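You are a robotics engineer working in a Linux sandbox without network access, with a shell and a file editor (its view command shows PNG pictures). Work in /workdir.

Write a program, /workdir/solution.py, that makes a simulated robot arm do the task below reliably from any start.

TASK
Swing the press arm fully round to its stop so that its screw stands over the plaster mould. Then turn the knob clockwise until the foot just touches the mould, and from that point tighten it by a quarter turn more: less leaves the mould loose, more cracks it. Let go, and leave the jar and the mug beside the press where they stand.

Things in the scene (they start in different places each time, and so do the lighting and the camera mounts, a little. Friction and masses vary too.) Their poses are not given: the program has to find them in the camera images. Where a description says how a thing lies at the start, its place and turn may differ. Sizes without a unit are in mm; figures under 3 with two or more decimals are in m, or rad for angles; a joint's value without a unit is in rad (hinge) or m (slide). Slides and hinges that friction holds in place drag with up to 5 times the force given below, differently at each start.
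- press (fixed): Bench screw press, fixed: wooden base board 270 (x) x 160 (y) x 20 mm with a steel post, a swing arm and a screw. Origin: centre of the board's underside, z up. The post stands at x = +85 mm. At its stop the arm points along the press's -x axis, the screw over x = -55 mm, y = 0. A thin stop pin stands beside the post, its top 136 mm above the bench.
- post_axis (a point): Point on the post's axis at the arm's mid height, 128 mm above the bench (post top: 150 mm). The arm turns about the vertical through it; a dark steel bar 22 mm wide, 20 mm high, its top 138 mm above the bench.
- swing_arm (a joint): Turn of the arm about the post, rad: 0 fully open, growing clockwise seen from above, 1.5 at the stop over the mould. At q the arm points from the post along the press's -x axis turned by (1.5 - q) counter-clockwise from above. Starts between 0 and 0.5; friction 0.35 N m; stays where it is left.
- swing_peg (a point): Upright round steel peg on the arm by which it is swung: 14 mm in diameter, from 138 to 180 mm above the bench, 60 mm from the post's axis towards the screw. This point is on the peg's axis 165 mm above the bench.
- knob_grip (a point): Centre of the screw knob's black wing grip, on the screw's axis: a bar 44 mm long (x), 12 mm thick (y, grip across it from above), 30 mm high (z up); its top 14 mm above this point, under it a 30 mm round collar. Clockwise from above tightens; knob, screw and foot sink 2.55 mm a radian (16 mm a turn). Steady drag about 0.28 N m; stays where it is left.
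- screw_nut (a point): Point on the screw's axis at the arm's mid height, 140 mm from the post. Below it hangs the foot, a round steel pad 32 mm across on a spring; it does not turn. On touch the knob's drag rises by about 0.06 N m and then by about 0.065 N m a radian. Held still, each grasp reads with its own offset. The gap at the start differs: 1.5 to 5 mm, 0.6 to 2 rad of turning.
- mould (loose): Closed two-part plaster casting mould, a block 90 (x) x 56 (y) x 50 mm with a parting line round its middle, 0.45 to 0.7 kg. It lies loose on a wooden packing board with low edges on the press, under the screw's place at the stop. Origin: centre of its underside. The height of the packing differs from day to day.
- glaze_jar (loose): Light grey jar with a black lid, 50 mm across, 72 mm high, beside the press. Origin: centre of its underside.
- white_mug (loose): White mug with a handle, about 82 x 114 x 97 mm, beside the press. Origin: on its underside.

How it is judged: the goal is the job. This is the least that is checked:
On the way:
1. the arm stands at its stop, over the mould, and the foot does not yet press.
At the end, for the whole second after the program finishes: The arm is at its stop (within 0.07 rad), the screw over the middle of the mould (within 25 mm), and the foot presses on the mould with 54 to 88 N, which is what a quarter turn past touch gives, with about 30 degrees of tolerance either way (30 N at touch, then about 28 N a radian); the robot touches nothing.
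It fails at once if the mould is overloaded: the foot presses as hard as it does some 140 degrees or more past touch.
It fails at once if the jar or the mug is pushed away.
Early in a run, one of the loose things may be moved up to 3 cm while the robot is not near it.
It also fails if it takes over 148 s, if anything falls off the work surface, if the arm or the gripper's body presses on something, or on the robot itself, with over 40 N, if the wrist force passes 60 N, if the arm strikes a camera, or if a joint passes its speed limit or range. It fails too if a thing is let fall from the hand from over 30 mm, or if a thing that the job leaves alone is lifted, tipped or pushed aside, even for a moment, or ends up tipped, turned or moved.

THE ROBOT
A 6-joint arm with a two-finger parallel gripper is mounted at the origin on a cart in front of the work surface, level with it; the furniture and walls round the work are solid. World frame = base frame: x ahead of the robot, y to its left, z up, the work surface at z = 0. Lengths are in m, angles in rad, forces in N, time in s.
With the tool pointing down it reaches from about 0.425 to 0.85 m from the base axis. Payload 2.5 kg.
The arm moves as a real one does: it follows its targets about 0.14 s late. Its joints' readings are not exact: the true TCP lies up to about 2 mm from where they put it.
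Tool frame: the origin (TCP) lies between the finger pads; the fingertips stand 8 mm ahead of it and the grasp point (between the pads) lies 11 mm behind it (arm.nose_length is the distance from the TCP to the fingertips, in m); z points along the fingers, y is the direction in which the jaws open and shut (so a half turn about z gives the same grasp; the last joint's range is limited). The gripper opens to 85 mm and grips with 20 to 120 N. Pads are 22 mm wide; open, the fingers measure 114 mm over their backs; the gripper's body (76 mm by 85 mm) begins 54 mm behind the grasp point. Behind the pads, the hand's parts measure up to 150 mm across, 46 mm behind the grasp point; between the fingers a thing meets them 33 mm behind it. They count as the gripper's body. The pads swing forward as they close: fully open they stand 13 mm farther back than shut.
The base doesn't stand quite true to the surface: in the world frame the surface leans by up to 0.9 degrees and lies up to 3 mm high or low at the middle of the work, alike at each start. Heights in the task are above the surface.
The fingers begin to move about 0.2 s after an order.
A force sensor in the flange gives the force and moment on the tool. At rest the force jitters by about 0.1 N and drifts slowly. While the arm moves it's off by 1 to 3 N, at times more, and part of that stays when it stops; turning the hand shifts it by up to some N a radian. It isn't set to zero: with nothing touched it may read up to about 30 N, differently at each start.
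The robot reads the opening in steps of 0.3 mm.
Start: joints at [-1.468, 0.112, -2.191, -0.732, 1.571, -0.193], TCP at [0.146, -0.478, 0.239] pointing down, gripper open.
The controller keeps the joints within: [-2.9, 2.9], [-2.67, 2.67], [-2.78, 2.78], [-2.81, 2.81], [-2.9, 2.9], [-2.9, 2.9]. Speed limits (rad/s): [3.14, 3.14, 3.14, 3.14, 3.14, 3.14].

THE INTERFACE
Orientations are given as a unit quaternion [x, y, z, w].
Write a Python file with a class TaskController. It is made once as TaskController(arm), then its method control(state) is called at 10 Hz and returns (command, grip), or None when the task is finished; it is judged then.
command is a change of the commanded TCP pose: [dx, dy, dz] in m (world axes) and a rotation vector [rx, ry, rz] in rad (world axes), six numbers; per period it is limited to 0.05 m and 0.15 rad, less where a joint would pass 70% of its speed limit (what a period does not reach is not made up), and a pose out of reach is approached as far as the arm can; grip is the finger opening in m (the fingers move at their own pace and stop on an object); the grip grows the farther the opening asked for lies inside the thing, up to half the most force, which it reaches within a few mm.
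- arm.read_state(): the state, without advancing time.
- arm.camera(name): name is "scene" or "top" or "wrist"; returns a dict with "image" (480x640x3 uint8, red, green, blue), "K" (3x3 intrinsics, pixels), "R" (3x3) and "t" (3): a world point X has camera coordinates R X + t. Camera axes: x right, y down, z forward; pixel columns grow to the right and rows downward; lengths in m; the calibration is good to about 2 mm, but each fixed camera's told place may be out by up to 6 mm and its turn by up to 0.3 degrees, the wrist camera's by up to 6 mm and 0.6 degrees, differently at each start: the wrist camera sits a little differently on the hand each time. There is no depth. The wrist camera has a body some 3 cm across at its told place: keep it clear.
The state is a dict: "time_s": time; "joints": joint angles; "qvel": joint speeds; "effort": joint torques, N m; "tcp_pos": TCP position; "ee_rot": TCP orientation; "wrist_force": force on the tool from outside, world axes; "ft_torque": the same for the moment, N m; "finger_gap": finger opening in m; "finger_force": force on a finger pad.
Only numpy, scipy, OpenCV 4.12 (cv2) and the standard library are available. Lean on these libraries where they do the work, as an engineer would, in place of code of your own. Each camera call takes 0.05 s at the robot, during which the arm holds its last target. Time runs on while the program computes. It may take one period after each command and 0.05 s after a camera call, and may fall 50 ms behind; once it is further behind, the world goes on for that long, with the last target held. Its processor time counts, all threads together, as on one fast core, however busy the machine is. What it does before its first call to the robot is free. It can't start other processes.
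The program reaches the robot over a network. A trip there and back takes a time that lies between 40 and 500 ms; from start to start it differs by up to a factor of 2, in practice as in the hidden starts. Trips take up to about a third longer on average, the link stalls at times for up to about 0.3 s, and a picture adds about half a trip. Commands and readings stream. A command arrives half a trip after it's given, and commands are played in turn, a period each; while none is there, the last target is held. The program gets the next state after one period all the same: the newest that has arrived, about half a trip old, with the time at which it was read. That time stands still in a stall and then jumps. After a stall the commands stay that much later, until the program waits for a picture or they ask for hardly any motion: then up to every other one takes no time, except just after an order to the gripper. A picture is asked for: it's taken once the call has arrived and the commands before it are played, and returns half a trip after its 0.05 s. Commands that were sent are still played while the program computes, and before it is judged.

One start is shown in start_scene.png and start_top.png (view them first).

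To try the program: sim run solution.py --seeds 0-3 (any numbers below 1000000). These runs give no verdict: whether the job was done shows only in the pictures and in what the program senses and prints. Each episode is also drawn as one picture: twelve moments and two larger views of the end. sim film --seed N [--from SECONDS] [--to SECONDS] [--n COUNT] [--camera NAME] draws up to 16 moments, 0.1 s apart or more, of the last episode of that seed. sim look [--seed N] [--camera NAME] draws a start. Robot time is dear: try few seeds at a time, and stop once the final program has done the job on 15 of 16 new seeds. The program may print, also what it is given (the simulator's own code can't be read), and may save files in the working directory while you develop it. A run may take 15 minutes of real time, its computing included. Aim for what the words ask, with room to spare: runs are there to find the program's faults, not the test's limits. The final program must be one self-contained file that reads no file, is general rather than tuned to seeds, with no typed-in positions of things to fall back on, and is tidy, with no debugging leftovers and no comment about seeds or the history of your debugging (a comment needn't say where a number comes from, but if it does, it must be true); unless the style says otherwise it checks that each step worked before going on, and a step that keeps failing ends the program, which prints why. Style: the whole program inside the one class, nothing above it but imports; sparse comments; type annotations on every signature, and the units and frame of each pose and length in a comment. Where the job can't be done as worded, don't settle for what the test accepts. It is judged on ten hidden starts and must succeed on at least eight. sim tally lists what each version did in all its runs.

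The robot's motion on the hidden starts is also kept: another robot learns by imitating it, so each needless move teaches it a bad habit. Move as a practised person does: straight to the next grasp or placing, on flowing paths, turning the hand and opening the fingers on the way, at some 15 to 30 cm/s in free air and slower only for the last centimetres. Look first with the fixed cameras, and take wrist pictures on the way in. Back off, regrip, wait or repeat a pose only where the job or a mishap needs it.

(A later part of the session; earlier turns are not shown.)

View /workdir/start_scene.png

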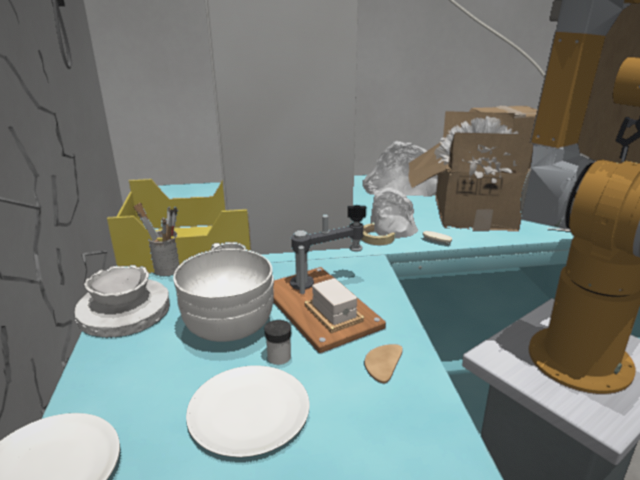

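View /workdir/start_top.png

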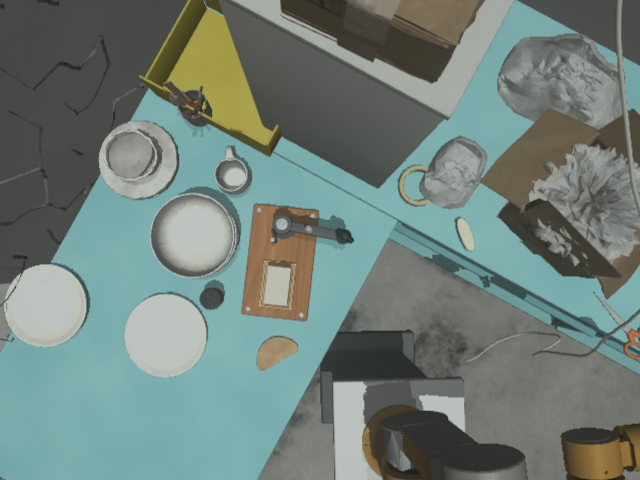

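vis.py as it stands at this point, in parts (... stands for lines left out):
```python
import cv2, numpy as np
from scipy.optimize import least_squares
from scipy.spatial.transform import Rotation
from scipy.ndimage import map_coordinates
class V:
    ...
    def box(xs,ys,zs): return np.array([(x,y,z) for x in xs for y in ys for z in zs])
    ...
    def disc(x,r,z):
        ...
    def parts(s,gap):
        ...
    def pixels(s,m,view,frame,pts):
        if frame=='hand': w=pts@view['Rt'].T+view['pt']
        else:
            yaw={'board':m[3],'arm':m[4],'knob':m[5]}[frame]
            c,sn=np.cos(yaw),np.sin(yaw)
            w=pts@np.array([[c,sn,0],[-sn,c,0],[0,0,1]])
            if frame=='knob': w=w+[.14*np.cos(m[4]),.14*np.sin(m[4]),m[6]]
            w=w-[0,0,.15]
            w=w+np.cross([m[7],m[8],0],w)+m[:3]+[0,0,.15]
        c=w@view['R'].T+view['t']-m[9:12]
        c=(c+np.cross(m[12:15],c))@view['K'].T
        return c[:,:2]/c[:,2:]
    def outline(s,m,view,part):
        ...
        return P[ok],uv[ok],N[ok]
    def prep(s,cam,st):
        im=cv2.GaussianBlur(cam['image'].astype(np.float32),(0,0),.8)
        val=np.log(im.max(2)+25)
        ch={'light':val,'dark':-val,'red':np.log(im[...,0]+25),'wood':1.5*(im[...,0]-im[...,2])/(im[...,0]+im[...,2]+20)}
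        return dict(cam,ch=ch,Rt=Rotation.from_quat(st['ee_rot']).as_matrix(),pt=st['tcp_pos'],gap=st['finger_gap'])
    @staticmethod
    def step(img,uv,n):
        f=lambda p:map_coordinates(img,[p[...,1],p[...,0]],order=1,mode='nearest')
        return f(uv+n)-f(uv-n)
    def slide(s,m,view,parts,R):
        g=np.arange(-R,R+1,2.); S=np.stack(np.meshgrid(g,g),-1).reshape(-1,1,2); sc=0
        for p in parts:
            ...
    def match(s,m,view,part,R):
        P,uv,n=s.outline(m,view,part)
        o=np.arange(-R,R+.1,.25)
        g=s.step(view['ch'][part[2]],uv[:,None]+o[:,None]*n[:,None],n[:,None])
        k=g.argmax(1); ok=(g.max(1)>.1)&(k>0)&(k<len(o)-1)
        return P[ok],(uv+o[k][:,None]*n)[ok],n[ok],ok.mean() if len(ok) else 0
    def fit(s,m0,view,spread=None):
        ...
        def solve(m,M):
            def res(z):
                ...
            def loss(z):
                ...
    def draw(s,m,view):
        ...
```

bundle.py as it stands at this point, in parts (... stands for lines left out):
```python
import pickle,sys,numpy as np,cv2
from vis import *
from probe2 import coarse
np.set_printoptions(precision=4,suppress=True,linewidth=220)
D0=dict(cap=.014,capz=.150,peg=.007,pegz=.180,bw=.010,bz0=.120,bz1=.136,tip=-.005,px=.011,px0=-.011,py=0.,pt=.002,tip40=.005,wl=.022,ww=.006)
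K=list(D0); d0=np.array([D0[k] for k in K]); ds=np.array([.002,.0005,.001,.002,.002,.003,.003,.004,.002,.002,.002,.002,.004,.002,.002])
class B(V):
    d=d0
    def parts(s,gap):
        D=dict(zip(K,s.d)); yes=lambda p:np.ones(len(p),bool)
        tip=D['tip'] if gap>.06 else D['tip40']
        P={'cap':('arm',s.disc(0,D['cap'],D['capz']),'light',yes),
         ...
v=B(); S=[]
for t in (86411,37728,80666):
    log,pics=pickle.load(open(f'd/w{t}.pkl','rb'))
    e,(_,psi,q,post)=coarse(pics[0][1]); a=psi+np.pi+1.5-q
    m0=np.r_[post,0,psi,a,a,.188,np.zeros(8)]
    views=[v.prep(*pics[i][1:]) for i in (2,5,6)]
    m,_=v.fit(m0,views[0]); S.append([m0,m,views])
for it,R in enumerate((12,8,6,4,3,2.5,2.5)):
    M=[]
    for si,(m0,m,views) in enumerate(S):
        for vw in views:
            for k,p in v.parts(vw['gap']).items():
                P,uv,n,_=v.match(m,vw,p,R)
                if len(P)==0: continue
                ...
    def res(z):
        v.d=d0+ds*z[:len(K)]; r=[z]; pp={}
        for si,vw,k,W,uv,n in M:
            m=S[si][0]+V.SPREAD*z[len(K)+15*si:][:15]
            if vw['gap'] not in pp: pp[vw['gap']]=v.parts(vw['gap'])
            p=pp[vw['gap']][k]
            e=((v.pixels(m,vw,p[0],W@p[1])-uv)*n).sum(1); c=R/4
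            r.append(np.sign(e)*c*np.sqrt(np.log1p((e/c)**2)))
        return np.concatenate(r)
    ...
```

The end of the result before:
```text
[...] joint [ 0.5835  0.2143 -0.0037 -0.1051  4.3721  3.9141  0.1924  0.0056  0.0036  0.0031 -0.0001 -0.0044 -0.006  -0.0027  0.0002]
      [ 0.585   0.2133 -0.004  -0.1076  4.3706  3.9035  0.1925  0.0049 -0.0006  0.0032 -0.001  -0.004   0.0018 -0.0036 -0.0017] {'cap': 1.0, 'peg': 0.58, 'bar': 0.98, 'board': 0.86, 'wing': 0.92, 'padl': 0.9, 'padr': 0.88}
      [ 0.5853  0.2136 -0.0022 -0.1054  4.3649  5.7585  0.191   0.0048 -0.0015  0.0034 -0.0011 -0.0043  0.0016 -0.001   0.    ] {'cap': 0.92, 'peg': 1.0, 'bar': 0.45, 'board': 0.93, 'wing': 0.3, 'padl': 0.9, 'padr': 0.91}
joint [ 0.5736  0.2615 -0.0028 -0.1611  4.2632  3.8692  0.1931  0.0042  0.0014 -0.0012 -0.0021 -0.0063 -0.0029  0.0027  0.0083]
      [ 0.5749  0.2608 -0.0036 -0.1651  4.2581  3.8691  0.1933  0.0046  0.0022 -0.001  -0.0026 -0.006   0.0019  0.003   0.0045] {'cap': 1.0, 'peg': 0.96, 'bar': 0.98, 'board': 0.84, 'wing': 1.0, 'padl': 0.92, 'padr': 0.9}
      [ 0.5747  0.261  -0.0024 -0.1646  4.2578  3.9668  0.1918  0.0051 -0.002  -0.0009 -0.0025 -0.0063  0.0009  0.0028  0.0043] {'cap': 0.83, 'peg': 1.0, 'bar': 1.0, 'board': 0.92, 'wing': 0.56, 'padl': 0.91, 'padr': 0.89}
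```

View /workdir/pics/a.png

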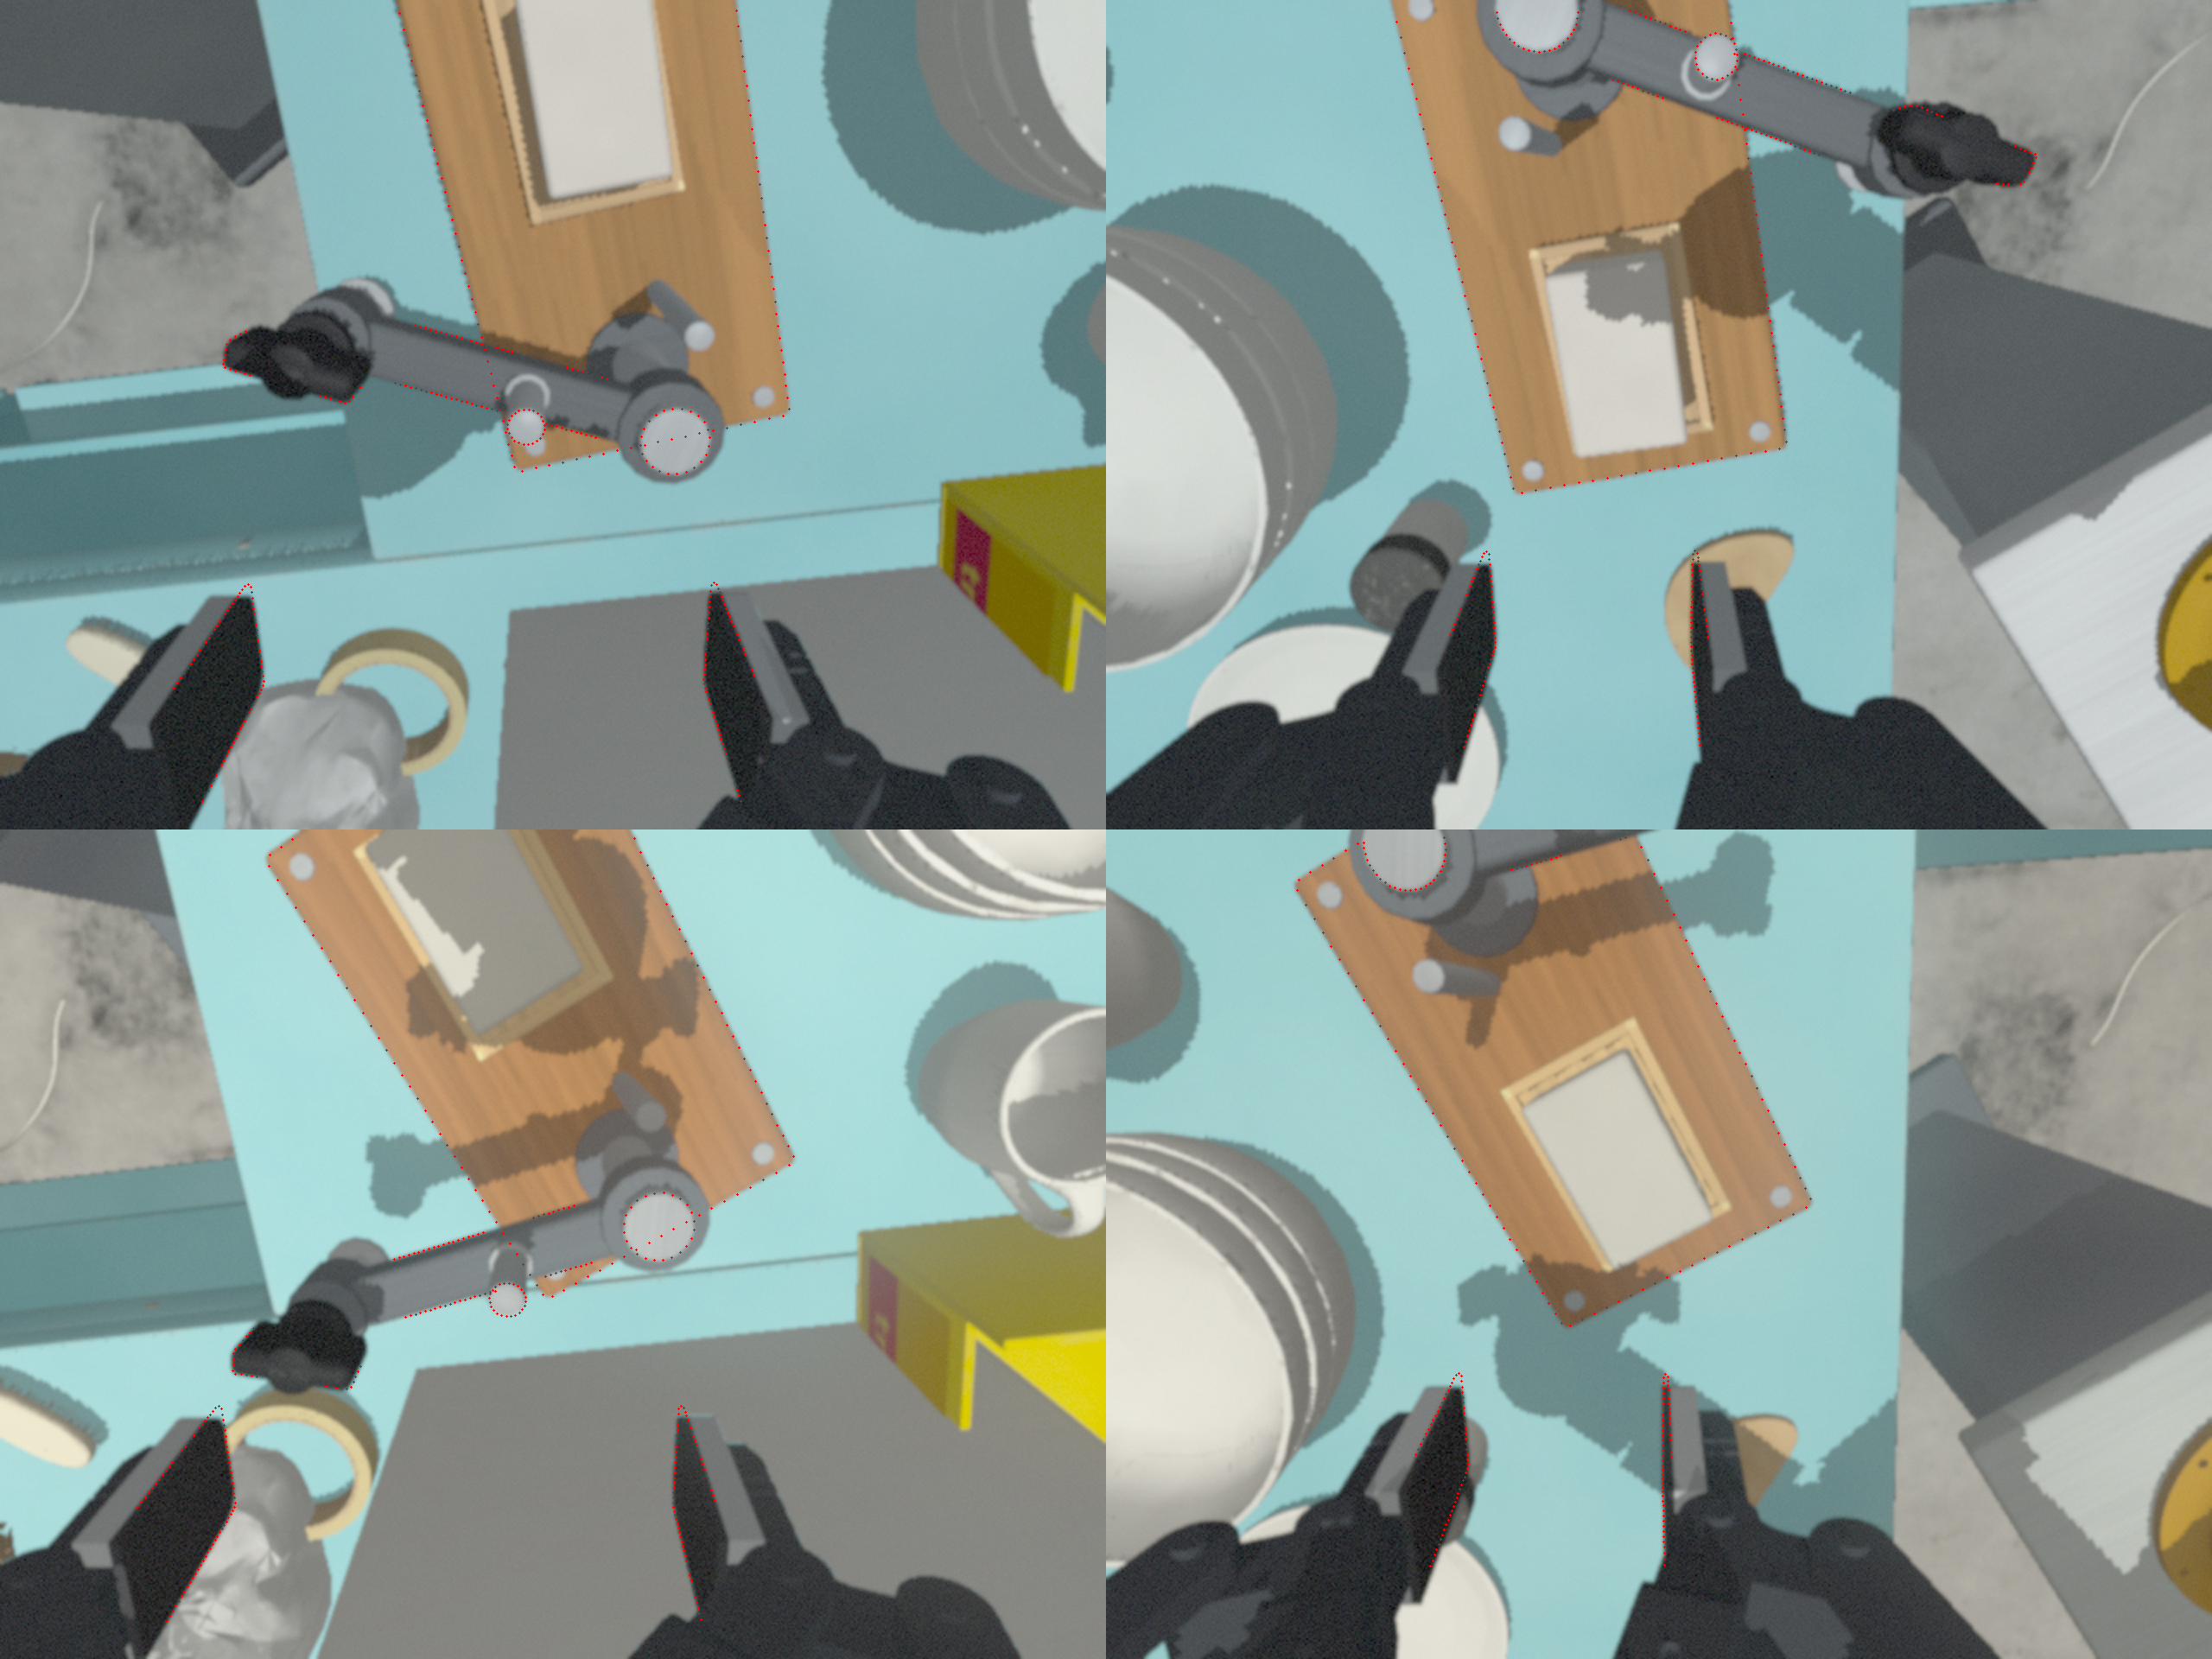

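```bash
cd /workdir; python3 - <<'E'
s=open('vis.py').read()
s=s.replace("""        val=np.log(im.max(2)+25)
        ch={'light':val,'dark':-val,'red':np.log(im[...,0]+25),""","""        val=im.max(2)+25
        ch={'light':val,'dark':-val,'red':im[...,0]+25,""")
s=s.replace("'wood':1.5*(im[...,0]-im[...,2])/(im[...,0]+im[...,2]+20)","'wood':im[...,0]-im[...,2]+250")
s=s.replace("""        return f(uv+n)-f(uv-n)""","""        a,b=f(uv+n),f(uv-n)
        return 2*(a-b)/abs(a+b) if rel else a-b""").replace("def step(img,uv,n)","def step(img,uv,n,rel=True)")
s=s.replace("""        k=g.argmax(1); ok=(g.max(1)>.1)""","""        k=s.step(view['ch'][part[2]],uv[:,None]+o[:,None]*n[:,None],n[:,None],R>3).argmax(1); ok=(g.max(1)>.07)""")
s=s.replace("""        c=(c+np.cross(m[12:15],c))@view['K'].T
""","""        c=(c+np.cross(m[12:15],c)); c=c/c[:,2:]; c[:,:2]*=1+s.lens[0]+s.lens[1]*(c[:,:2]**2).sum(1,keepdims=True); c=c@view['K'].T
""").replace("    CAP=","    lens=(0,0);CAP=")
open('vis.py','w').write(s)
s=open('bundle.py').read()
s=s.replace("tip=-.005,px=.011,px0=-.011,py=0.,pt=.002,tip40=.005,wl=.022,ww=.006)","tip=-.008,px=.011,px0=-.011,py=0.,pt=.003,tip40=.003,wl=.022,ww=.006,f=0,k=0)").replace(".004,.002,.002])",".004,.002,.002,float(sys.argv[1]),float(sys.argv[2])])")
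s=s.replace("v.d=d0+ds*z[:len(K)];","v.d=d0+ds*z[:len(K)]; v.lens=v.d[-2:];").replace("bw=.010,bz0=.120,bz1=.136","bw=.011,bz0=.121,bz1=.137").replace("(12,8,6,4,3,2.5,2.5)","(8,8,6,4,3,2.5,2.5)")
open('bundle.py','w').write(s)
E
python3 bundle.py 1e-6 1e-6 2>&1 | grep -v Warn;python3 bundle.py .01 .05 2>&1 | grep -v Warn
```

View /workdir/pics/a.png

```text
{'cap': 13.5, 'capz': 153.3, 'peg': 6.2, 'pegz': 183.9, 'bw': 10.9, 'bz0': 125.7, 'bz1': 140.4, 'tip': -11.4, 'px': 10.4, 'px0': -11.6, 'py': 0.3, 'pt': 1.2, 'tip40': 0.6, 'wl': 20.9, 'ww': 4.8, 'f': -0.0, 'k': 0.0}
joint [ 0.527   0.1925 -0.0024 -0.4216  3.7922  3.7634  0.1935  0.0051  0.0018 -0.0035 -0.0015 -0.0034 -0.0048 -0.008  -0.002 ]
      [ 0.5277  0.1912 -0.0026 -0.4256  3.7893  3.7707  0.1926  0.0013  0.0014 -0.0028 -0.0022 -0.003   0.0014 -0.0042 -0.0049] {'cap': 1.0, 'peg': 0.71, 'bar': 0.89, 'board': 0.85, 'wing': 1.0, 'padl': 0.91, 'padr': 0.88}
      [ 0.5276  0.1918 -0.0015 -0.4248  3.7878  3.7696  0.1938  0.0008 -0.0027 -0.0028 -0.0021 -0.0033 -0.0001 -0.0045 -0.0039] {'cap': 0.83, 'peg': 1.0, 'bar': 1.0, 'board': 0.86, 'wing': 0.97, 'padl': 0.93, 'padr': 0.89}
joint [ 0.5834  0.2142 -0.0028 -0.1051  4.3703  3.9113  0.1922  0.0058  0.0031  0.0032 -0.0004 -0.0041 -0.0053 -0.0023 -0.0005]
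      [ 0.5845  0.2132 -0.0034 -0.1071  4.37    3.9059  0.1921  0.0047 -0.      0.0032 -0.0012 -0.0037  0.0013 -0.0022 -0.0018] {'cap': 1.0, 'peg': 0.88, 'bar': 0.98, 'board': 0.86, 'wing': 0.96, 'padl': 0.88, 'padr': 0.89}
      [ 0.5846  0.2138 -0.0016 -0.1052  4.3641  5.7472  0.1889  0.0056 -0.0012  0.0034 -0.0012 -0.0039  0.0004 -0.0015 -0.0007] {'cap': 1.0, 'peg': 1.0, 'bar': 0.47, 'board': 0.94, 'wing': 0.37, 'padl': 0.9, 'padr': 0.92}
joint [ 0.5735  0.2615 -0.0022 -0.1618  4.263   3.8773  0.1924  0.0052  0.0016 -0.0012 -0.0024 -0.0061 -0.0024  0.0027  0.008 ]
      [ 0.5749  0.2606 -0.003  -0.1658  4.2568  3.8674  0.1928  0.0055  0.0021 -0.0009 -0.0028 -0.0059  0.0028  0.0038  0.0043] {'cap': 1.0, 'peg': 1.0, 'bar': 0.78, 'board': 0.85, 'wing': 1.0, 'padl': 0.92, 'padr': 0.9}
      [ 0.5742  0.261  -0.0016 -0.1645  4.2588  3.9793  0.1909  0.005  -0.0024 -0.0009 -0.0028 -0.006   0.0009  0.0034  0.0051] {'cap': 0.83, 'peg': 1.0, 'bar': 1.0, 'board': 0.92, 'wing': 0.61, 'padl': 0.92, 'padr': 0.89}
{'cap': 13.5, 'capz': 152.8, 'peg': 6.2, 'pegz': 183.4, 'bw': 10.8, 'bz0': 125.4, 'bz1': 140.2, 'tip': -10.3, 'px': 10.2, 'px0': -11.9, 'py': 0.3, 'pt': 1.2, 'tip40': 1.3, 'wl': 20.7, 'ww': 5.0, 'f': -10.8, 'k': 8.1}
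joint [ 0.5268  0.1926 -0.0011 -0.4217  3.7925  3.7604  0.1921  0.0042  0.0012 -0.0036 -0.0019 -0.0009 -0.0034 -0.008  -0.002 ]
      [ 0.5275  0.1914 -0.0016 -0.4249  3.7892  3.7692  0.1916  0.0022  0.0013 -0.0029 -0.0024 -0.0006  0.0017 -0.0043 -0.0051] {'cap': 1.0, 'peg': 0.71, 'bar': 0.89, 'board': 0.85, 'wing': 1.0, 'padl': 0.9, 'padr': 0.88}
      [ 0.5273  0.1919 -0.0004 -0.4249  3.7862  3.765   0.1923  0.0007 -0.0013 -0.0028 -0.0023 -0.0008 -0.     -0.0046 -0.004 ] {'cap': 0.83, 'peg': 1.0, 'bar': 1.0, 'board': 0.86, 'wing': 0.74, 'padl': 0.91, 'padr': 0.89}
joint [ 0.583   0.2144 -0.0015 -0.1039  4.372   3.9096  0.1912  0.0057  0.0016  0.0031 -0.0008 -0.0016 -0.0041 -0.0026  0.0006]
      [ 0.5842  0.2133 -0.0024 -0.1064  4.3699  3.9048  0.1912  0.0048 -0.0004  0.0033 -0.0014 -0.0012  0.0018 -0.0016 -0.002 ] {'cap': 1.0, 'peg': 0.88, 'bar': 0.98, 'board': 0.86, 'wing': 0.96, 'padl': 0.88, 'padr': 0.89}
      [ 0.5839  0.214  -0.0003 -0.1049  4.364   5.7298  0.1821  0.0051 -0.001   0.0033 -0.0013 -0.0015  0.0001 -0.0017 -0.0005] {'cap': 1.0, 'peg': 1.0, 'bar': 0.47, 'board': 0.95, 'wing': 0.48, 'padl': 0.91, 'padr': 0.92}
joint [ 0.5732  0.2616 -0.001  -0.1615  4.2643  3.873   0.1911  0.0047  0.0006 -0.0013 -0.0027 -0.0036 -0.0014  0.0028  0.0086]
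      [ 0.5746  0.2608 -0.0021 -0.1653  4.2571  3.8643  0.1918  0.0058  0.0022 -0.0009 -0.003  -0.0034  0.0032  0.0041  0.0045] {'cap': 1.0, 'peg': 1.0, 'bar': 0.76, 'board': 0.85, 'wing': 1.0, 'padl': 0.92, 'padr': 0.9}
      [ 0.5736  0.2613 -0.0004 -0.164   4.2586  3.9508  0.1899  0.0049 -0.0016 -0.001  -0.0029 -0.0036  0.0006  0.0029  0.0055] {'cap': 0.83, 'peg': 1.0, 'bar': 1.0, 'board': 0.92, 'wing': 0.55, 'padl': 0.94, 'padr': 0.89}
```

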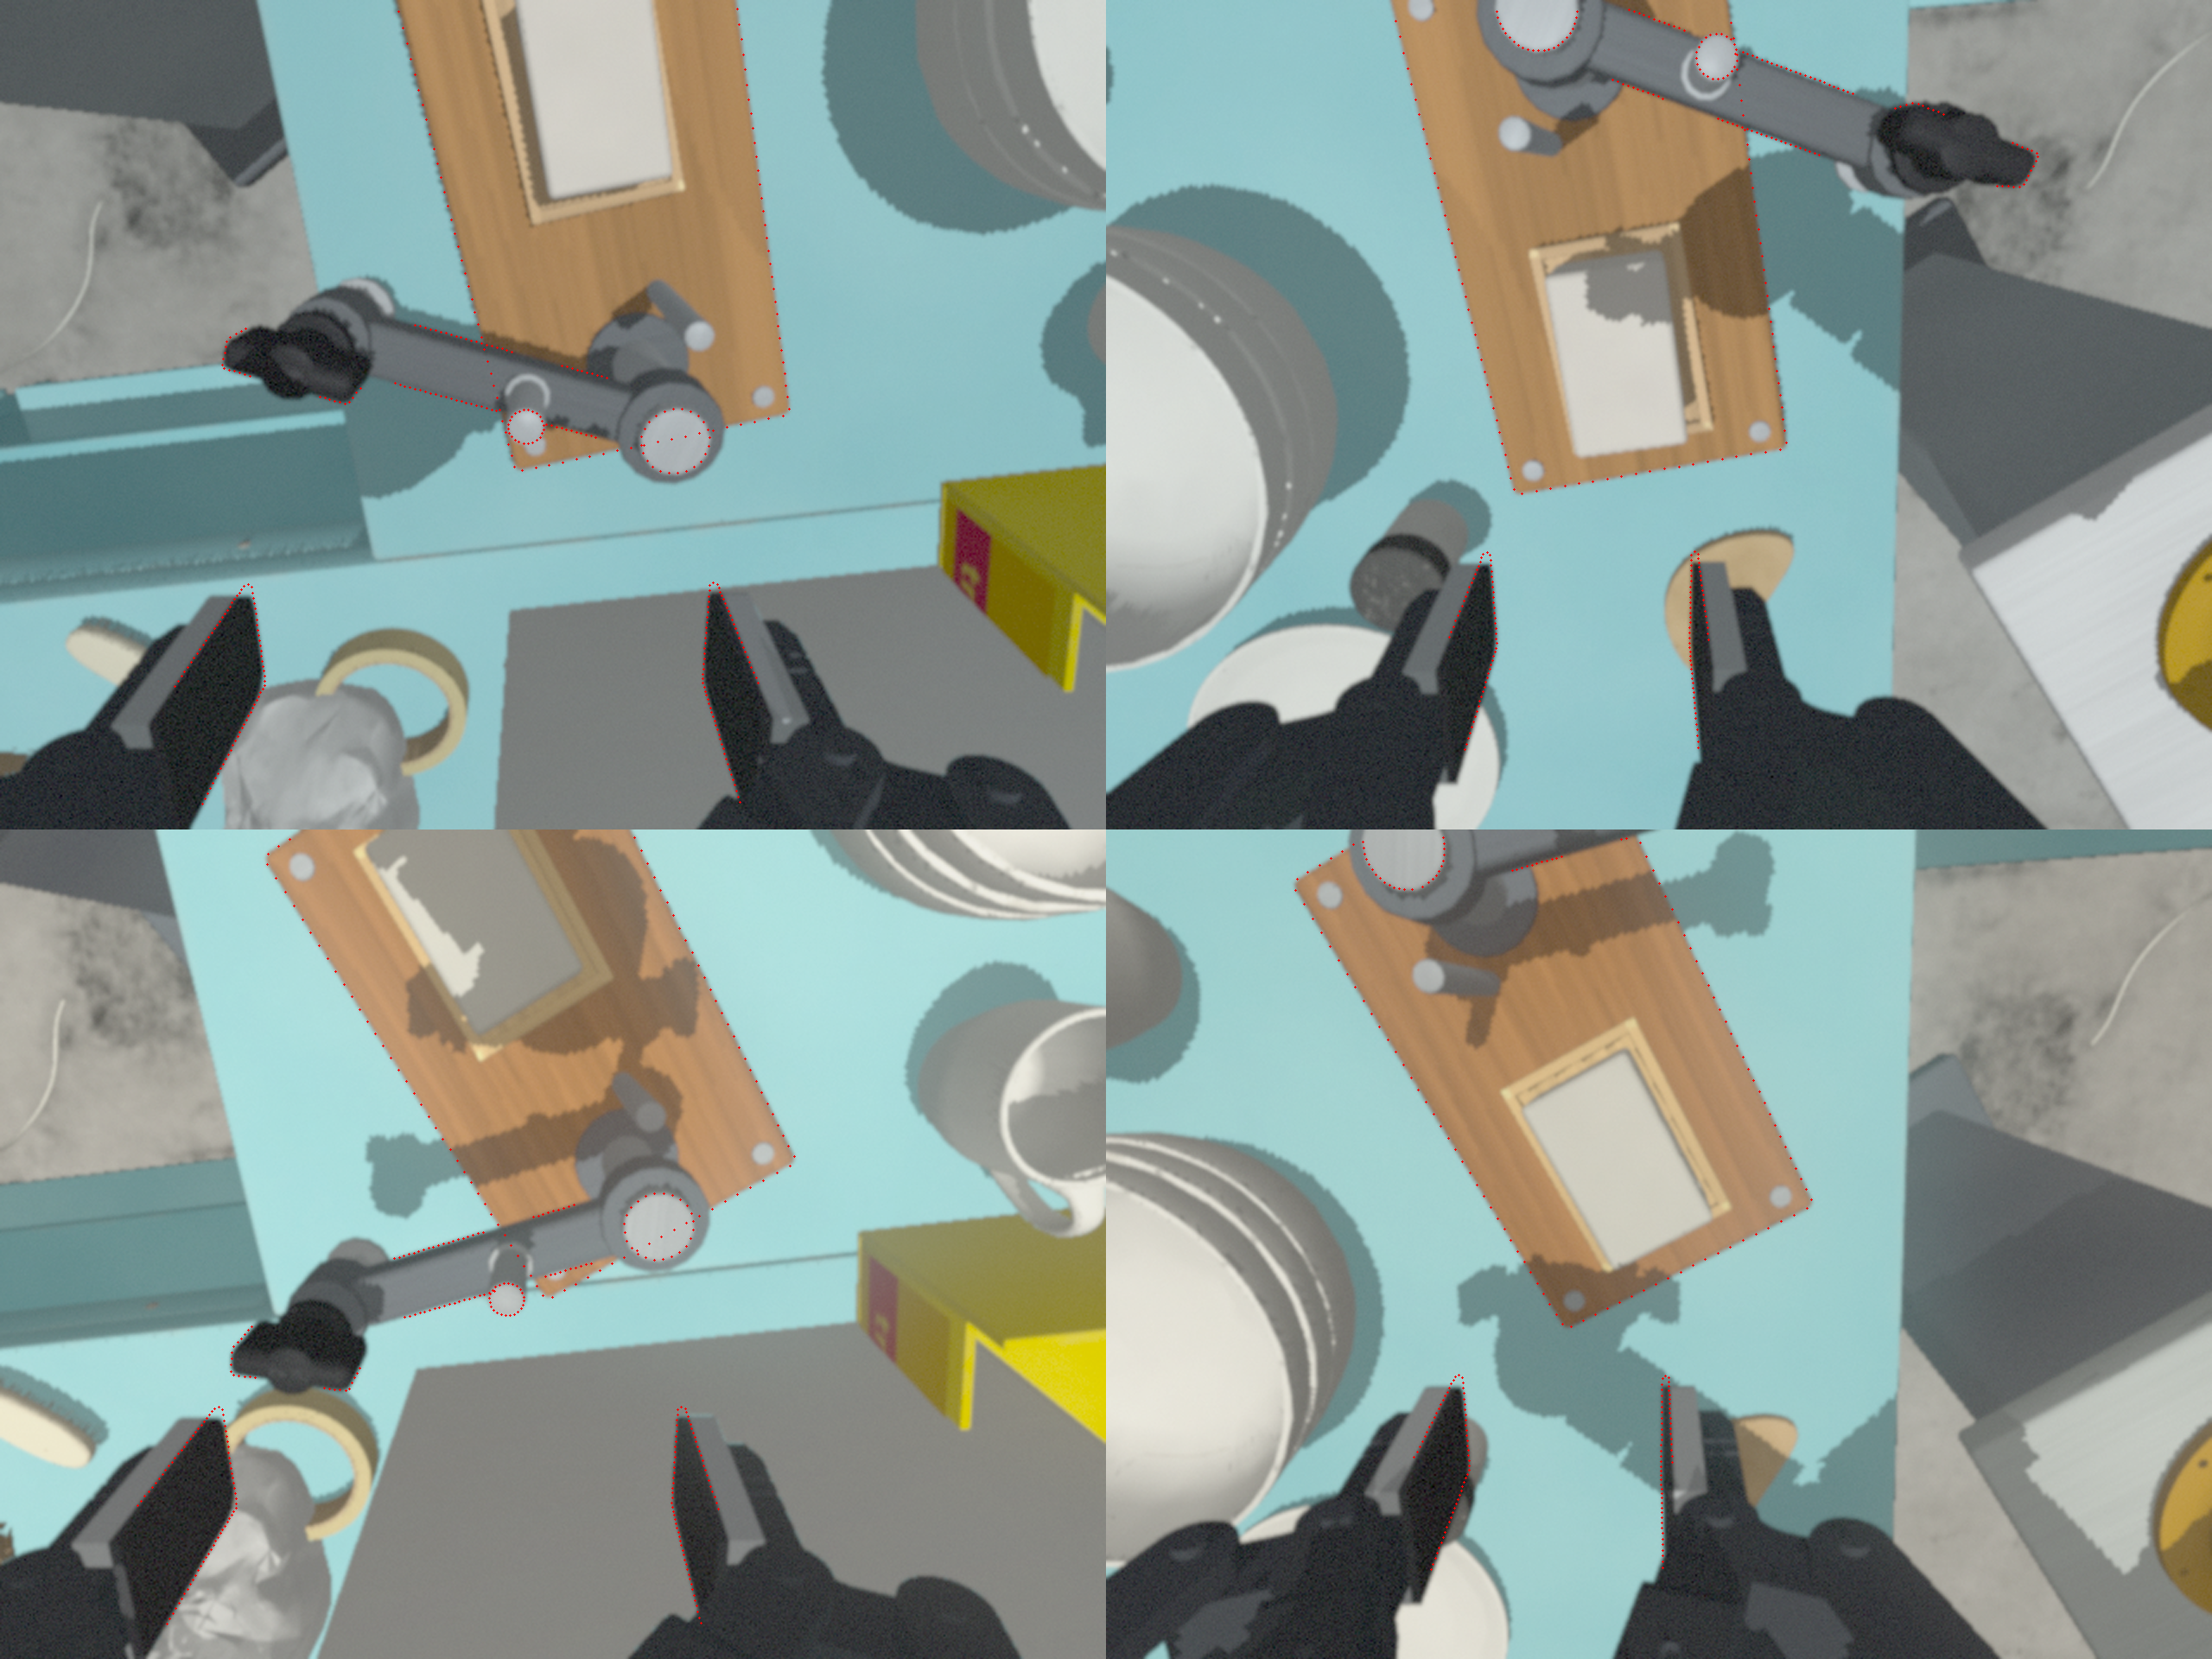

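```bash
cd /workdir; cat > solution.py <<'E'
from typing import Any, Callable, Generator, Optional

import cv2
import numpy as np
from scipy.ndimage import map_coordinates
from scipy.optimize import least_squares
from scipy.spatial.transform import Rotation


class TaskController:
    """Swings the press arm to its stop by the peg, then tightens the knob by feel."""

    Order = tuple[np.ndarray, float]
    Steps = Generator[Order, None, Any]

    DT = 0.1
    START = (0.146, -0.478, 0.239)
    SHOULDER = 0.096
    WRIST_RANGE = 2.86
    PEG_RADIUS, SCREW_RADIUS = 0.060, 0.140
    SINK = 0.00255
    OPEN, AJAR = 0.085, 0.034

    SPREAD = np.array([0.02, 0.02, 0.0025, 0.03, 0.1, 0.5, 0.004, 0.008, 0.008,
                       0.004, 0.004, 0.004, 0.006, 0.006, 0.006])

    class Failure(Exception):
        pass

    def __init__(self, arm: Any) -> None:
        self.arm = arm
        self.state: dict = {}
        self.pos = np.array(self.START)
        self.yaw = 0.0
        self.grip = self.OPEN
        self.bias = np.zeros((2, 3))
        self.steps = self.job()

    def control(self, state: dict) -> Optional[Order]:
        self.state = state
        try:
            return next(self.steps, None)
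        except self.Failure as why:
            print(f"Stopped: {why}")
            return None

    # The job

    def job(self) -> Steps:
        self.yaw = self.read_yaw()
        press = self.find_press()
        press = yield from self.approach_peg(press)
        press = yield from self.swing(press)
        press = yield from self.approach_knob(press)
        yield from self.tighten(press)
        yield from self.let_go(0.06)

    def approach_peg(self, press: np.ndarray) -> Steps:
        peg = self.on_arm(press, self.PEG_RADIUS)
        yaw = min(press[4] - np.pi / 2, self.base_angle(peg) + 2.6)
        goal = np.r_[peg + 0.01 * self.unit(yaw), 0.27]
        start, yaw0 = self.pos.copy(), self.yaw
        r0, r1 = np.hypot(*start[:2]), np.hypot(*goal[:2])
        a0, a1 = np.arctan2(start[1], start[0]), np.arctan2(goal[1], goal[0])

        def arc(s: float) -> tuple[np.ndarray, float]:
            r = r0 + (0.45 - r0) * self.ease(s / 0.3) + (r1 - 0.45) * self.ease((s - 0.65) / 0.35)
            z = start[2] + (0.36 - start[2]) * np.sin(min(s / 0.4, 1) * np.pi / 2)
            z += (goal[2] - 0.36) * max((s - 0.5) / 0.5, 0) ** 2
            return np.r_[r * self.unit(a0 + (a1 - a0) * s), z], yaw0 + (yaw - yaw0) * s

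        yield from self.follow(arc, 0.28)
        press = self.look(press)
        self.grip = self.AJAR
        peg = np.r_[self.on_arm(press, self.PEG_RADIUS), press[2] + 0.158]
        yield from self.curve([peg + [0, 0, 0.07], peg + [0, 0, 0.04], peg], yaw, 0.16)
        return press

    def swing(self, press: np.ndarray) -> Steps:
        yield from self.pinch(0.014)
        centre, z = press[:2].copy(), self.pos[2]
        a0, yaw0 = press[4], self.yaw
        total = a0 - (press[3] + np.pi)
        turn, speed, loads = 0.0, 0.0, []
        while True:
            force = self.wrench()[0]
            seen = yaw0 - self.read_yaw()
            out = self.unit(a0 - seen)
            drag = force[:2] @ [-out[1], out[0]]
            centre += 1.5e-5 * (force[:2] @ out) * out
            if 0.25 < seen < total - 0.15:
                loads.append(drag)
            if loads and seen > total - 0.15 and drag > np.median(loads[-5:]) + 8:
                break
            if turn > total + 0.12:
                break
            speed = min(speed + 0.25, 0.9, 0.06 + 3.0 * max(total - 0.03 - turn, 0))
            turn += speed * self.DT
            yield self.order(np.r_[centre + self.PEG_RADIUS * self.unit(a0 - turn), z], yaw0 - turn)
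        print("swing", total, turn, seen, drag, np.median(loads), centre - press[:2])
        press = press.copy()
        press[4:6] -= total
        return press

    def approach_knob(self, press: np.ndarray) -> Steps:
        self.grip = self.AJAR
        yield from self.wait(5)
        knob = self.on_arm(press, self.SCREW_RADIUS)
        yaw = self.knob_yaw(knob, press[5])
        goal = np.r_[knob, 0.26]
        yield from self.curve([self.pos + [0, 0, 0.07], np.r_[self.pos[:2], 0.26], goal], yaw, 0.2)
        press = self.look(press)
        knob = np.r_[self.on_arm(press, self.SCREW_RADIUS), press[2] + press[6] - 0.014]
        yaw = self.knob_yaw(knob, press[5])
        yield from self.curve([knob + [0, 0, 0.05], knob], yaw, 0.14)
        return press

    def tighten(self, press: np.ndarray) -> Steps:
        yield from self.pinch(0.012)
        yield from self.wait(3)
        pos, yaw0 = self.pos.copy(), self.yaw
        room = min(self.WRIST_RANGE - (self.base_angle(pos) - yaw0), 3.0)
        turn = 0.0
        while turn < room:
            turn += 0.05
            pos += 1e-5 * self.wrench()[0]
            yield self.order(pos - [0, 0, self.SINK * turn], yaw0 - turn)
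        yield from self.wait(8)

    def knob_yaw(self, knob: np.ndarray, wing: float) -> float:
        limit = self.base_angle(knob) + self.WRIST_RANGE
        return limit - (limit - wing) % np.pi

    def pinch(self, width: float) -> Steps:
        yield from self.wait(2)
        self.grip = 0.0
        yield from self.wait(3)
        self.tare()
        for _ in range(25):
            yield from self.wait(1)
            if self.state["finger_force"] > 20:
                print("pinch", self.state["finger_gap"], self.state["finger_force"])
                return
        raise self.Failure("nothing between the fingers")

    def let_go(self, lift: float) -> Steps:
        self.grip = self.AJAR
        yield from self.wait(5)
        yield from self.curve([self.pos + [0, 0, lift]], self.yaw, 0.15)

    # Motion and touch

    def order(self, pos: np.ndarray, yaw: float) -> Order:
        command = np.r_[pos - self.pos, 0.0, 0.0, yaw - self.yaw]
        self.pos, self.yaw = np.array(pos), yaw
        return command, self.grip

    def wait(self, periods: int) -> Steps:
        for _ in range(periods):
            yield self.order(self.pos, self.yaw)

    def follow(self, path: Callable[[float], tuple[np.ndarray, float]], speed: float) -> Steps:
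        s = np.linspace(0, 1, 100)
        poses = np.array([np.r_[path(k)] for k in s])
        d = np.diff(poses, axis=0)
        time = np.r_[0, np.cumsum(np.maximum(np.linalg.norm(d[:, :3], axis=1) / speed, abs(d[:, 3]) / 1.4))]
        ramp = min(4, int(np.ceil(time[-1] / self.DT)))
        pace = np.convolve(np.ones(int(np.ceil(time[-1] / self.DT))), np.ones(ramp + 1))
        for t in np.cumsum(pace) / pace.sum() * time[-1]:
            yield self.order(*path(np.interp(t, time, s)))

    def curve(self, points: list[np.ndarray], yaw: float, speed: float) -> Steps:
        nodes = np.c_[np.vstack([self.pos] + points), np.full(len(points) + 1, yaw)]
        nodes[:max(1, len(points) - 1), 3] = self.yaw

        def bezier(s: float) -> tuple[np.ndarray, float]:
            p = nodes
            while len(p) > 1:
                p = (1 - s) * p[:-1] + s * p[1:]
            return p[0, :3], p[0, 3]

        yield from self.follow(bezier, speed)

    def tool(self) -> np.ndarray:
        return Rotation.from_quat(self.state["ee_rot"]).as_matrix()

    def read_yaw(self) -> float:
        x = self.tool()[:, 0]
        return self.yaw + (np.arctan2(x[1], x[0]) - self.yaw + np.pi) % (2 * np.pi) - np.pi

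    def tare(self) -> None:
        self.bias = np.array([self.state["wrist_force"], self.state["ft_torque"]]) @ self.tool()

    def wrench(self) -> np.ndarray:
        return np.array([self.state["wrist_force"], self.state["ft_torque"]]) - self.bias @ self.tool().T

    def base_angle(self, p: np.ndarray) -> float:
        return np.arctan2(p[1], p[0]) - np.arcsin(self.SHOULDER / np.hypot(p[0], p[1]))

    def on_arm(self, press: np.ndarray, radius: float) -> np.ndarray:
        return press[:2] + radius * self.unit(press[4])

    @staticmethod
    def unit(angle: Any) -> np.ndarray:
        return np.stack([np.cos(angle), np.sin(angle)], axis=-1)

    @staticmethod
    def ease(s: float) -> float:
        s = min(max(s, 0.0), 1.0)
        return s * s * (3 - 2 * s)

    # Vision

    def find_press(self) -> np.ndarray:
        cam = self.arm.camera("top")
        cell, origin = 0.002, np.array([0.0, -0.9])
        to_image = cam["K"] @ np.c_[cam["R"][:, :2] * cell, cam["R"] @ np.r_[origin, 0.02] + cam["t"]]
        plan = cv2.warpPerspective(cam["image"], to_image, (450, 900), flags=cv2.INTER_LINEAR | cv2.WARP_INVERSE_MAP)
        wood = cv2.inRange(cv2.cvtColor(plan, cv2.COLOR_RGB2HSV), (3, 80, 30), (22, 255, 255))
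        wood = cv2.morphologyEx(wood, cv2.MORPH_CLOSE, np.ones((5, 5), np.uint8))
        boards = []
        for contour in cv2.findContours(wood, cv2.RETR_EXTERNAL, cv2.CHAIN_APPROX_SIMPLE)[0]:
            middle, size, angle = cv2.minAreaRect(contour)
            misfit = abs(max(size) * cell - 0.27) + abs(min(size) * cell - 0.16)
            boards.append((misfit, origin + cell * np.array(middle), np.radians(angle + 90 * (size[0] < size[1]))))
        misfit, middle, angle = min(boards, key=lambda b: b[0], default=(1.0, None, None))
        if misfit > 0.04:
            raise self.Failure("no base board in the top picture")
        swings, radii = np.arange(-0.2, 1.7, 0.01), np.linspace(0.02, 0.15, 27)
        arms = []
        for board in (np.array([angle, angle + np.pi]) + np.pi) % (2 * np.pi) - np.pi:
            post = middle + 0.085 * self.unit(board)
            heading = board + np.pi + 1.5 - swings
            xy = post + self.unit(heading)[:, None] * radii[:, None]
            uv = (np.insert(xy, 2, 0.138, axis=2) @ cam["R"].T + cam["t"]) @ cam["K"].T
            light = self.sample(cam["image"].max(axis=2).astype(float), uv[..., :2] / uv[..., 2:]).mean(axis=1)
            light = cv2.blur(light[:, None], (1, 9))[:, 0]
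            arm = heading[light.argmin()]
            arms.append((light.min(), np.r_[post, 0.0, board, arm, arm, 0.192, np.zeros(8)]))
        return min(arms, key=lambda a: a[0])[1]

    def look(self, guess: np.ndarray) -> np.ndarray:
        cam = self.arm.camera("wrist")
        self.state = self.arm.read_state()
        press, seen = self.fit(guess, self.view(cam))
        print("look", press.round(4), seen, self.state["tcp_pos"] - self.pos)
        return press

    def view(self, cam: dict) -> dict:
        rgb = cv2.GaussianBlur(cam["image"].astype(np.float32), (0, 0), 0.8)
        light = rgb.max(axis=2) + 25
        shades = {"light": light, "dark": -light, "red": rgb[..., 0] + 25, "wood": rgb[..., 0] - rgb[..., 2] + 280}
        return dict(cam, shades=shades, tool=self.tool(), tcp=self.state["tcp_pos"], gap=self.state["finger_gap"])

    def parts(self, gap: float) -> dict[str, tuple]:
        def box(*spans: tuple[float, float]) -> np.ndarray:
            return np.stack(np.meshgrid(*spans), axis=-1).reshape(-1, 3)

        def disc(x: float, radius: float, z: float) -> np.ndarray:
            return np.insert(radius * self.unit(np.arange(24) * np.pi / 12) + [x, 0], 2, z, axis=1)

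        tip = np.interp(gap, (0.034, 0.04, 0.085), (0.0013, 0.0006, -0.0114))
        parts = {
            "cap": ("arm", disc(0, 0.0135, 0.153), "light", None),
            "peg": ("arm", disc(self.PEG_RADIUS, 0.0062, 0.184), "red", None),
            "bar": ("arm", box((0, 0.14), (-0.011, 0.011), (0.1255, 0.1405)), "dark",
                    lambda p: (abs(p[:, 0] - 0.07) < 0.042) & (abs(p[:, 0] - self.PEG_RADIUS) > 0.01)),
            "board": ("board", box((-0.22, 0.05), (-0.08, 0.08), (0, 0.02)), "wood", None),
            "wing": ("knob", box((-0.021, 0.021), (-0.005, 0.005), (-0.028, 0)), "dark",
                     lambda p: (abs(p[:, 0]) > 0.011) & (p[:, 2] > -0.02)),
        }
        for name, side in (("left pad", 1), ("right pad", -1)):
            faces = (side * (gap / 2 + 0.0003), side * (gap / 2 + 0.0015))
            parts[name] = ("hand", box((-0.0116, 0.0104), faces, (tip - 0.0375, tip)), "dark",
                           lambda p: (p[:, 2] > tip - 0.03) & ((p[:, 2] < tip - 0.004) | (p[:, 0] < 0.006)))
        return parts

    def pixels(self, press: np.ndarray, view: dict, frame: str, points: np.ndarray) -> np.ndarray:
        if frame == "hand":
            world = points @ view["tool"].T + view["tcp"]
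        else:
            c, s = self.unit(press[{"board": 3, "arm": 4, "knob": 5}[frame]])
            p = points @ np.array([[c, s, 0], [-s, c, 0], [0, 0, 1]]) - [0, 0, 0.15]
            if frame == "knob":
                p += np.r_[self.SCREW_RADIUS * self.unit(press[4]), press[6]]
            world = p + np.cross([press[7], press[8], 0], p) + press[:3] + [0, 0, 0.15]
        p = world @ view["R"].T + view["t"] - press[9:12]
        p = (p + np.cross(press[12:15], p)) @ view["K"].T
        return p[:, :2] / p[:, 2:]

    def outline(self, press: np.ndarray, view: dict, part: tuple) -> tuple[np.ndarray, np.ndarray, np.ndarray]:
        frame, corners, _, clear = part
        uv = self.pixels(press, view, frame, corners)
        hull = cv2.convexHull(uv.astype(np.float32), returnPoints=False)[:, 0]
        points, inward = [], []
        for i, j in zip(hull, np.roll(hull, -1)):
            edge = uv[j] - uv[i]
            count = max(1, int(np.hypot(*edge) / (8 if frame == "board" else 3)))
            normal = np.array([-edge[1], edge[0]]) / np.hypot(*edge)
            points.append(corners[i] + np.outer((np.arange(count) + 0.5) / count, corners[j] - corners[i]))
            inward.append(np.tile(normal * np.sign(normal @ (uv.mean(axis=0) - uv[i])), (count, 1)))
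        points, inward = np.vstack(points), np.vstack(inward)
        uv = self.pixels(press, view, frame, points)
        keep = ((uv > 4) & (uv < (635, 475))).all(axis=1) & (clear(points) if clear else True)
        return points[keep], uv[keep], inward[keep]

    @staticmethod
    def sample(image: np.ndarray, uv: np.ndarray) -> np.ndarray:
        return map_coordinates(image, [uv[..., 1], uv[..., 0]], order=1, mode="nearest")

    def contrast(self, shade: np.ndarray, uv: np.ndarray, inward: np.ndarray) -> tuple[np.ndarray, np.ndarray]:
        inside, outside = self.sample(shade, uv + inward), self.sample(shade, uv - inward)
        return 2 * (inside - outside) / abs(inside + outside), inside - outside

    def score(self, press: np.ndarray, view: dict, part: tuple, shifts: np.ndarray) -> np.ndarray:
        _, uv, inward = self.outline(press, view, part)
        contrast = self.contrast(view["shades"][part[2]], uv + shifts[:, None], 1.5 * inward)[0]
        return np.clip(contrast, -0.5, 0.5).sum(axis=1) / max(len(uv), 1)

    def match(self, press: np.ndarray, view: dict, part: tuple, reach: float) -> tuple[tuple, float]:
        points, uv, inward = self.outline(press, view, part)
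        offsets = np.arange(-reach, reach + 0.1, 0.25)
        line = uv[:, None] + offsets[:, None] * inward[:, None]
        relative, plain = self.contrast(view["shades"][part[2]], line, inward[:, None])
        best = (relative if reach > 3 else plain).argmax(axis=1)
        found = (relative.max(axis=1) > 0.07) & (best > 0) & (best < len(offsets) - 1)
        edge = uv + offsets[best, None] * inward
        return (part[0], points[found], edge[found], inward[found]), found.sum() / max(len(uv), 1)

    def solve(self, guess: np.ndarray, press: np.ndarray, view: dict, edges: list[tuple]) -> np.ndarray:
        def residuals(z: np.ndarray) -> np.ndarray:
            model = guess + z * self.SPREAD
            miss = np.concatenate([((self.pixels(model, view, frame, points) - uv) * inward).sum(axis=1)
                                   for frame, points, uv, inward in edges])
            return np.r_[z, 0.5 * np.sign(miss) * np.sqrt(np.log1p((miss / 0.75) ** 2))]

        return guess + self.SPREAD * least_squares(residuals, (press - guess) / self.SPREAD, max_nfev=8).x

    def fit(self, guess: np.ndarray, view: dict) -> tuple[np.ndarray, dict[str, float]]:
        parts, press, edges = self.parts(view["gap"]), guess, []
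        for names, reach in ((("left pad", "right pad"), 30), (("cap", "peg", "bar"), 44)):
            grid = np.mgrid[-reach:reach + 1:2, -reach:reach + 1:2].reshape(2, -1).T
            shift = grid[np.argmax(sum(self.score(press, view, parts[name], grid) for name in names))]
            for name in names:
                points, uv, inward = self.outline(press, view, parts[name])
                edges.append((parts[name][0], points, uv + shift, inward))
            press = self.solve(guess, press, view, edges)
        for reach in (8, 5):
            edges = [self.match(press, view, part, reach)[0] for name, part in parts.items() if name != "wing"]
            press = self.solve(guess, press, view, edges)
        wings = [np.r_[press[:5], guess[5] + turn, guess[6] + rise, press[7:]]
                 for turn in np.arange(-np.pi / 2, np.pi / 2, 0.08) for rise in (-0.003, 0, 0.003)]
        press = max(wings, key=lambda model: self.score(model, view, parts["wing"], np.zeros((1, 2)))[0])
        for reach in (3, 2.5):
            press = self.solve(guess, press, view, [self.match(press, view, p, reach)[0] for p in parts.values()])
        return press, {name: round(float(self.match(press, view, part, 1.5)[1]), 2) for name, part in parts.items()}
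E
cat > tail.py <<'E'


import pickle as _pk
_Base = TaskController
class _Arm:
    def __init__(s, arm): s.a=arm; s.pics=[]; s.nose_length=arm.nose_length
    def read_state(s): return s.a.read_state()
    def camera(s,n):
        c=s.a.camera(n); s.pics.append((n,c,s.a.read_state())); return c
class TaskController(_Base):
    def __init__(s, arm):
        np.set_printoptions(precision=4,suppress=True,linewidth=200)
        super().__init__(_Arm(arm)); s.log=[]; s.fits=[]
    def fit(s,g,v,*a):
        r=super().fit(g,v,*a); s.fits.append((g,r)); print('fit',r[0],{k:round(float(x),2) for k,x in r[1].items()}); return r
    def control(s, st):
        r=super().control(st)
        g=s.steps; names=[]
        while g is not None and getattr(g,'gi_frame',None): names.append(g.gi_frame.f_code.co_name); g=g.gi_yieldfrom
        s.log.append((st,s.pos.copy(),s.yaw,s.grip,names,s.wrench()))
        tag=int(s.arm.pics[0][1]['image'].sum()%100000)
        if len(s.log)==1: print('tag',tag)
        if r is None or 'tighten' in names or 'swing' in names: open(f'/workdir/d/l{tag}.pkl','wb').write(_pk.dumps(s.log)) if r is None or len(s.log)%10==0 else 0
        if r is None: _pk.dump((s.arm.pics,s.fits),open(f'/workdir/d/c{tag}.pkl','wb'))
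        return r
E
cat > go.sh <<'E'
cat solution.py tail.py > dev.py; sim run dev.py --seeds $1
E
cat > show.py <<'E'
import pickle,sys,numpy as np
from scipy.spatial.transform import Rotation as Rot
np.set_printoptions(precision=1,suppress=True,linewidth=220,floatmode='fixed')
for st,p,y,g,n,w in pickle.load(open(f'd/l{sys.argv[1]}.pkl','rb')):
    if len(sys.argv)>2 and not set(sys.argv[2:])&set(n): continue
    R=Rot.from_quat(st['ee_rot']).as_matrix(); yr=y+(np.arctan2(R[1,0],R[0,0])-y+np.pi)%(2*np.pi)-np.pi
    print(f"{st['time_s']:.2f}",n[-1][:6] if n else '',p*1e3,st['tcp_pos']*1e3,f'{y:.3f} {yr:.3f} q6 {st["joints"][5]:.2f}','F',w[0],'M',f'{w[1][0]:.2f} {w[1][1]:.2f} {w[1][2]:.3f}',f"g {st['finger_gap']*1e3:.1f} {st['finger_force']:.0f}")
E
sh go.sh 0
```

```text
seed 0: ran (25.22 s, 0.64 s of it while the program computed)
  peaks (forces smoothed over 0.04 s; joint_speed as a share of its limit): {'wrist_N': 57.53, 'joint_speed': 0.43}
  printed:
    tag 86411
    fit [ 0.525   0.1991 -0.0063 -0.4098  3.8035  3.8116  0.1923 -0.0001  0.0052  0.     -0.0095 -0.0022  0.0003 -0.0053  0.0118] {'cap': 1.0, 'peg': 1.0, 'bar': 0.86, 'board': 0.82, 'wing': 1.0, 'left pad': 0.98, 'right pad': 0.95}
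    look [ 0.525   0.1991 -0.0063 -0.4098  3.8035  3.8116  0.1923 -0.0001  0.0052  0.     -0.0095 -0.0022  0.0003 -0.0053  0.0118] {'cap': 1.0, 'peg': 1.0, 'bar': 0.86, 'board': 0.82, 'wing': 1.0, 'left pad': 0.98, 'right pad': 0.95} [-0.0004 -0.0009  0.0008]
    pinch 0.012617 63.13465654850006
    swing 1.0716444512548735 1.0874082091124881 1.0536580364340589 6.408254680598535 0.19715214503811704 [ 0.0024 -0.0024]
    fit [ 0.5214  0.1957 -0.003  -0.4122  2.7766  2.7213  0.1924  0.0003  0.003  -0.0037 -0.0088 -0.005  -0.0027 -0.0061  0.0083] {'cap': 0.75, 'peg': 1.0, 'bar': 0.73, 'board': 0.81, 'wing': 0.63, 'left pad': 1.0, 'right pad': 1.0}
    look [ 0.5214  0.1957 -0.003  -0.4122  2.7766  2.7213  0.1924  0.0003  0.003  -0.0037 -0.0088 -0.005  -0.0027 -0.0061  0.0083] {'cap': 0.75, 'peg': 1.0, 'bar': 0.73, 'board': 0.81, 'wing': 0.63, 'left pad': 1.0, 'right pad': 1.0} [ 0.0002 -0.0004  0.0005]
    pinch 0.010571 64.08623456954956
seed 0 drawn, picture: /workdir/pics/film_12_0.png
1 run
```

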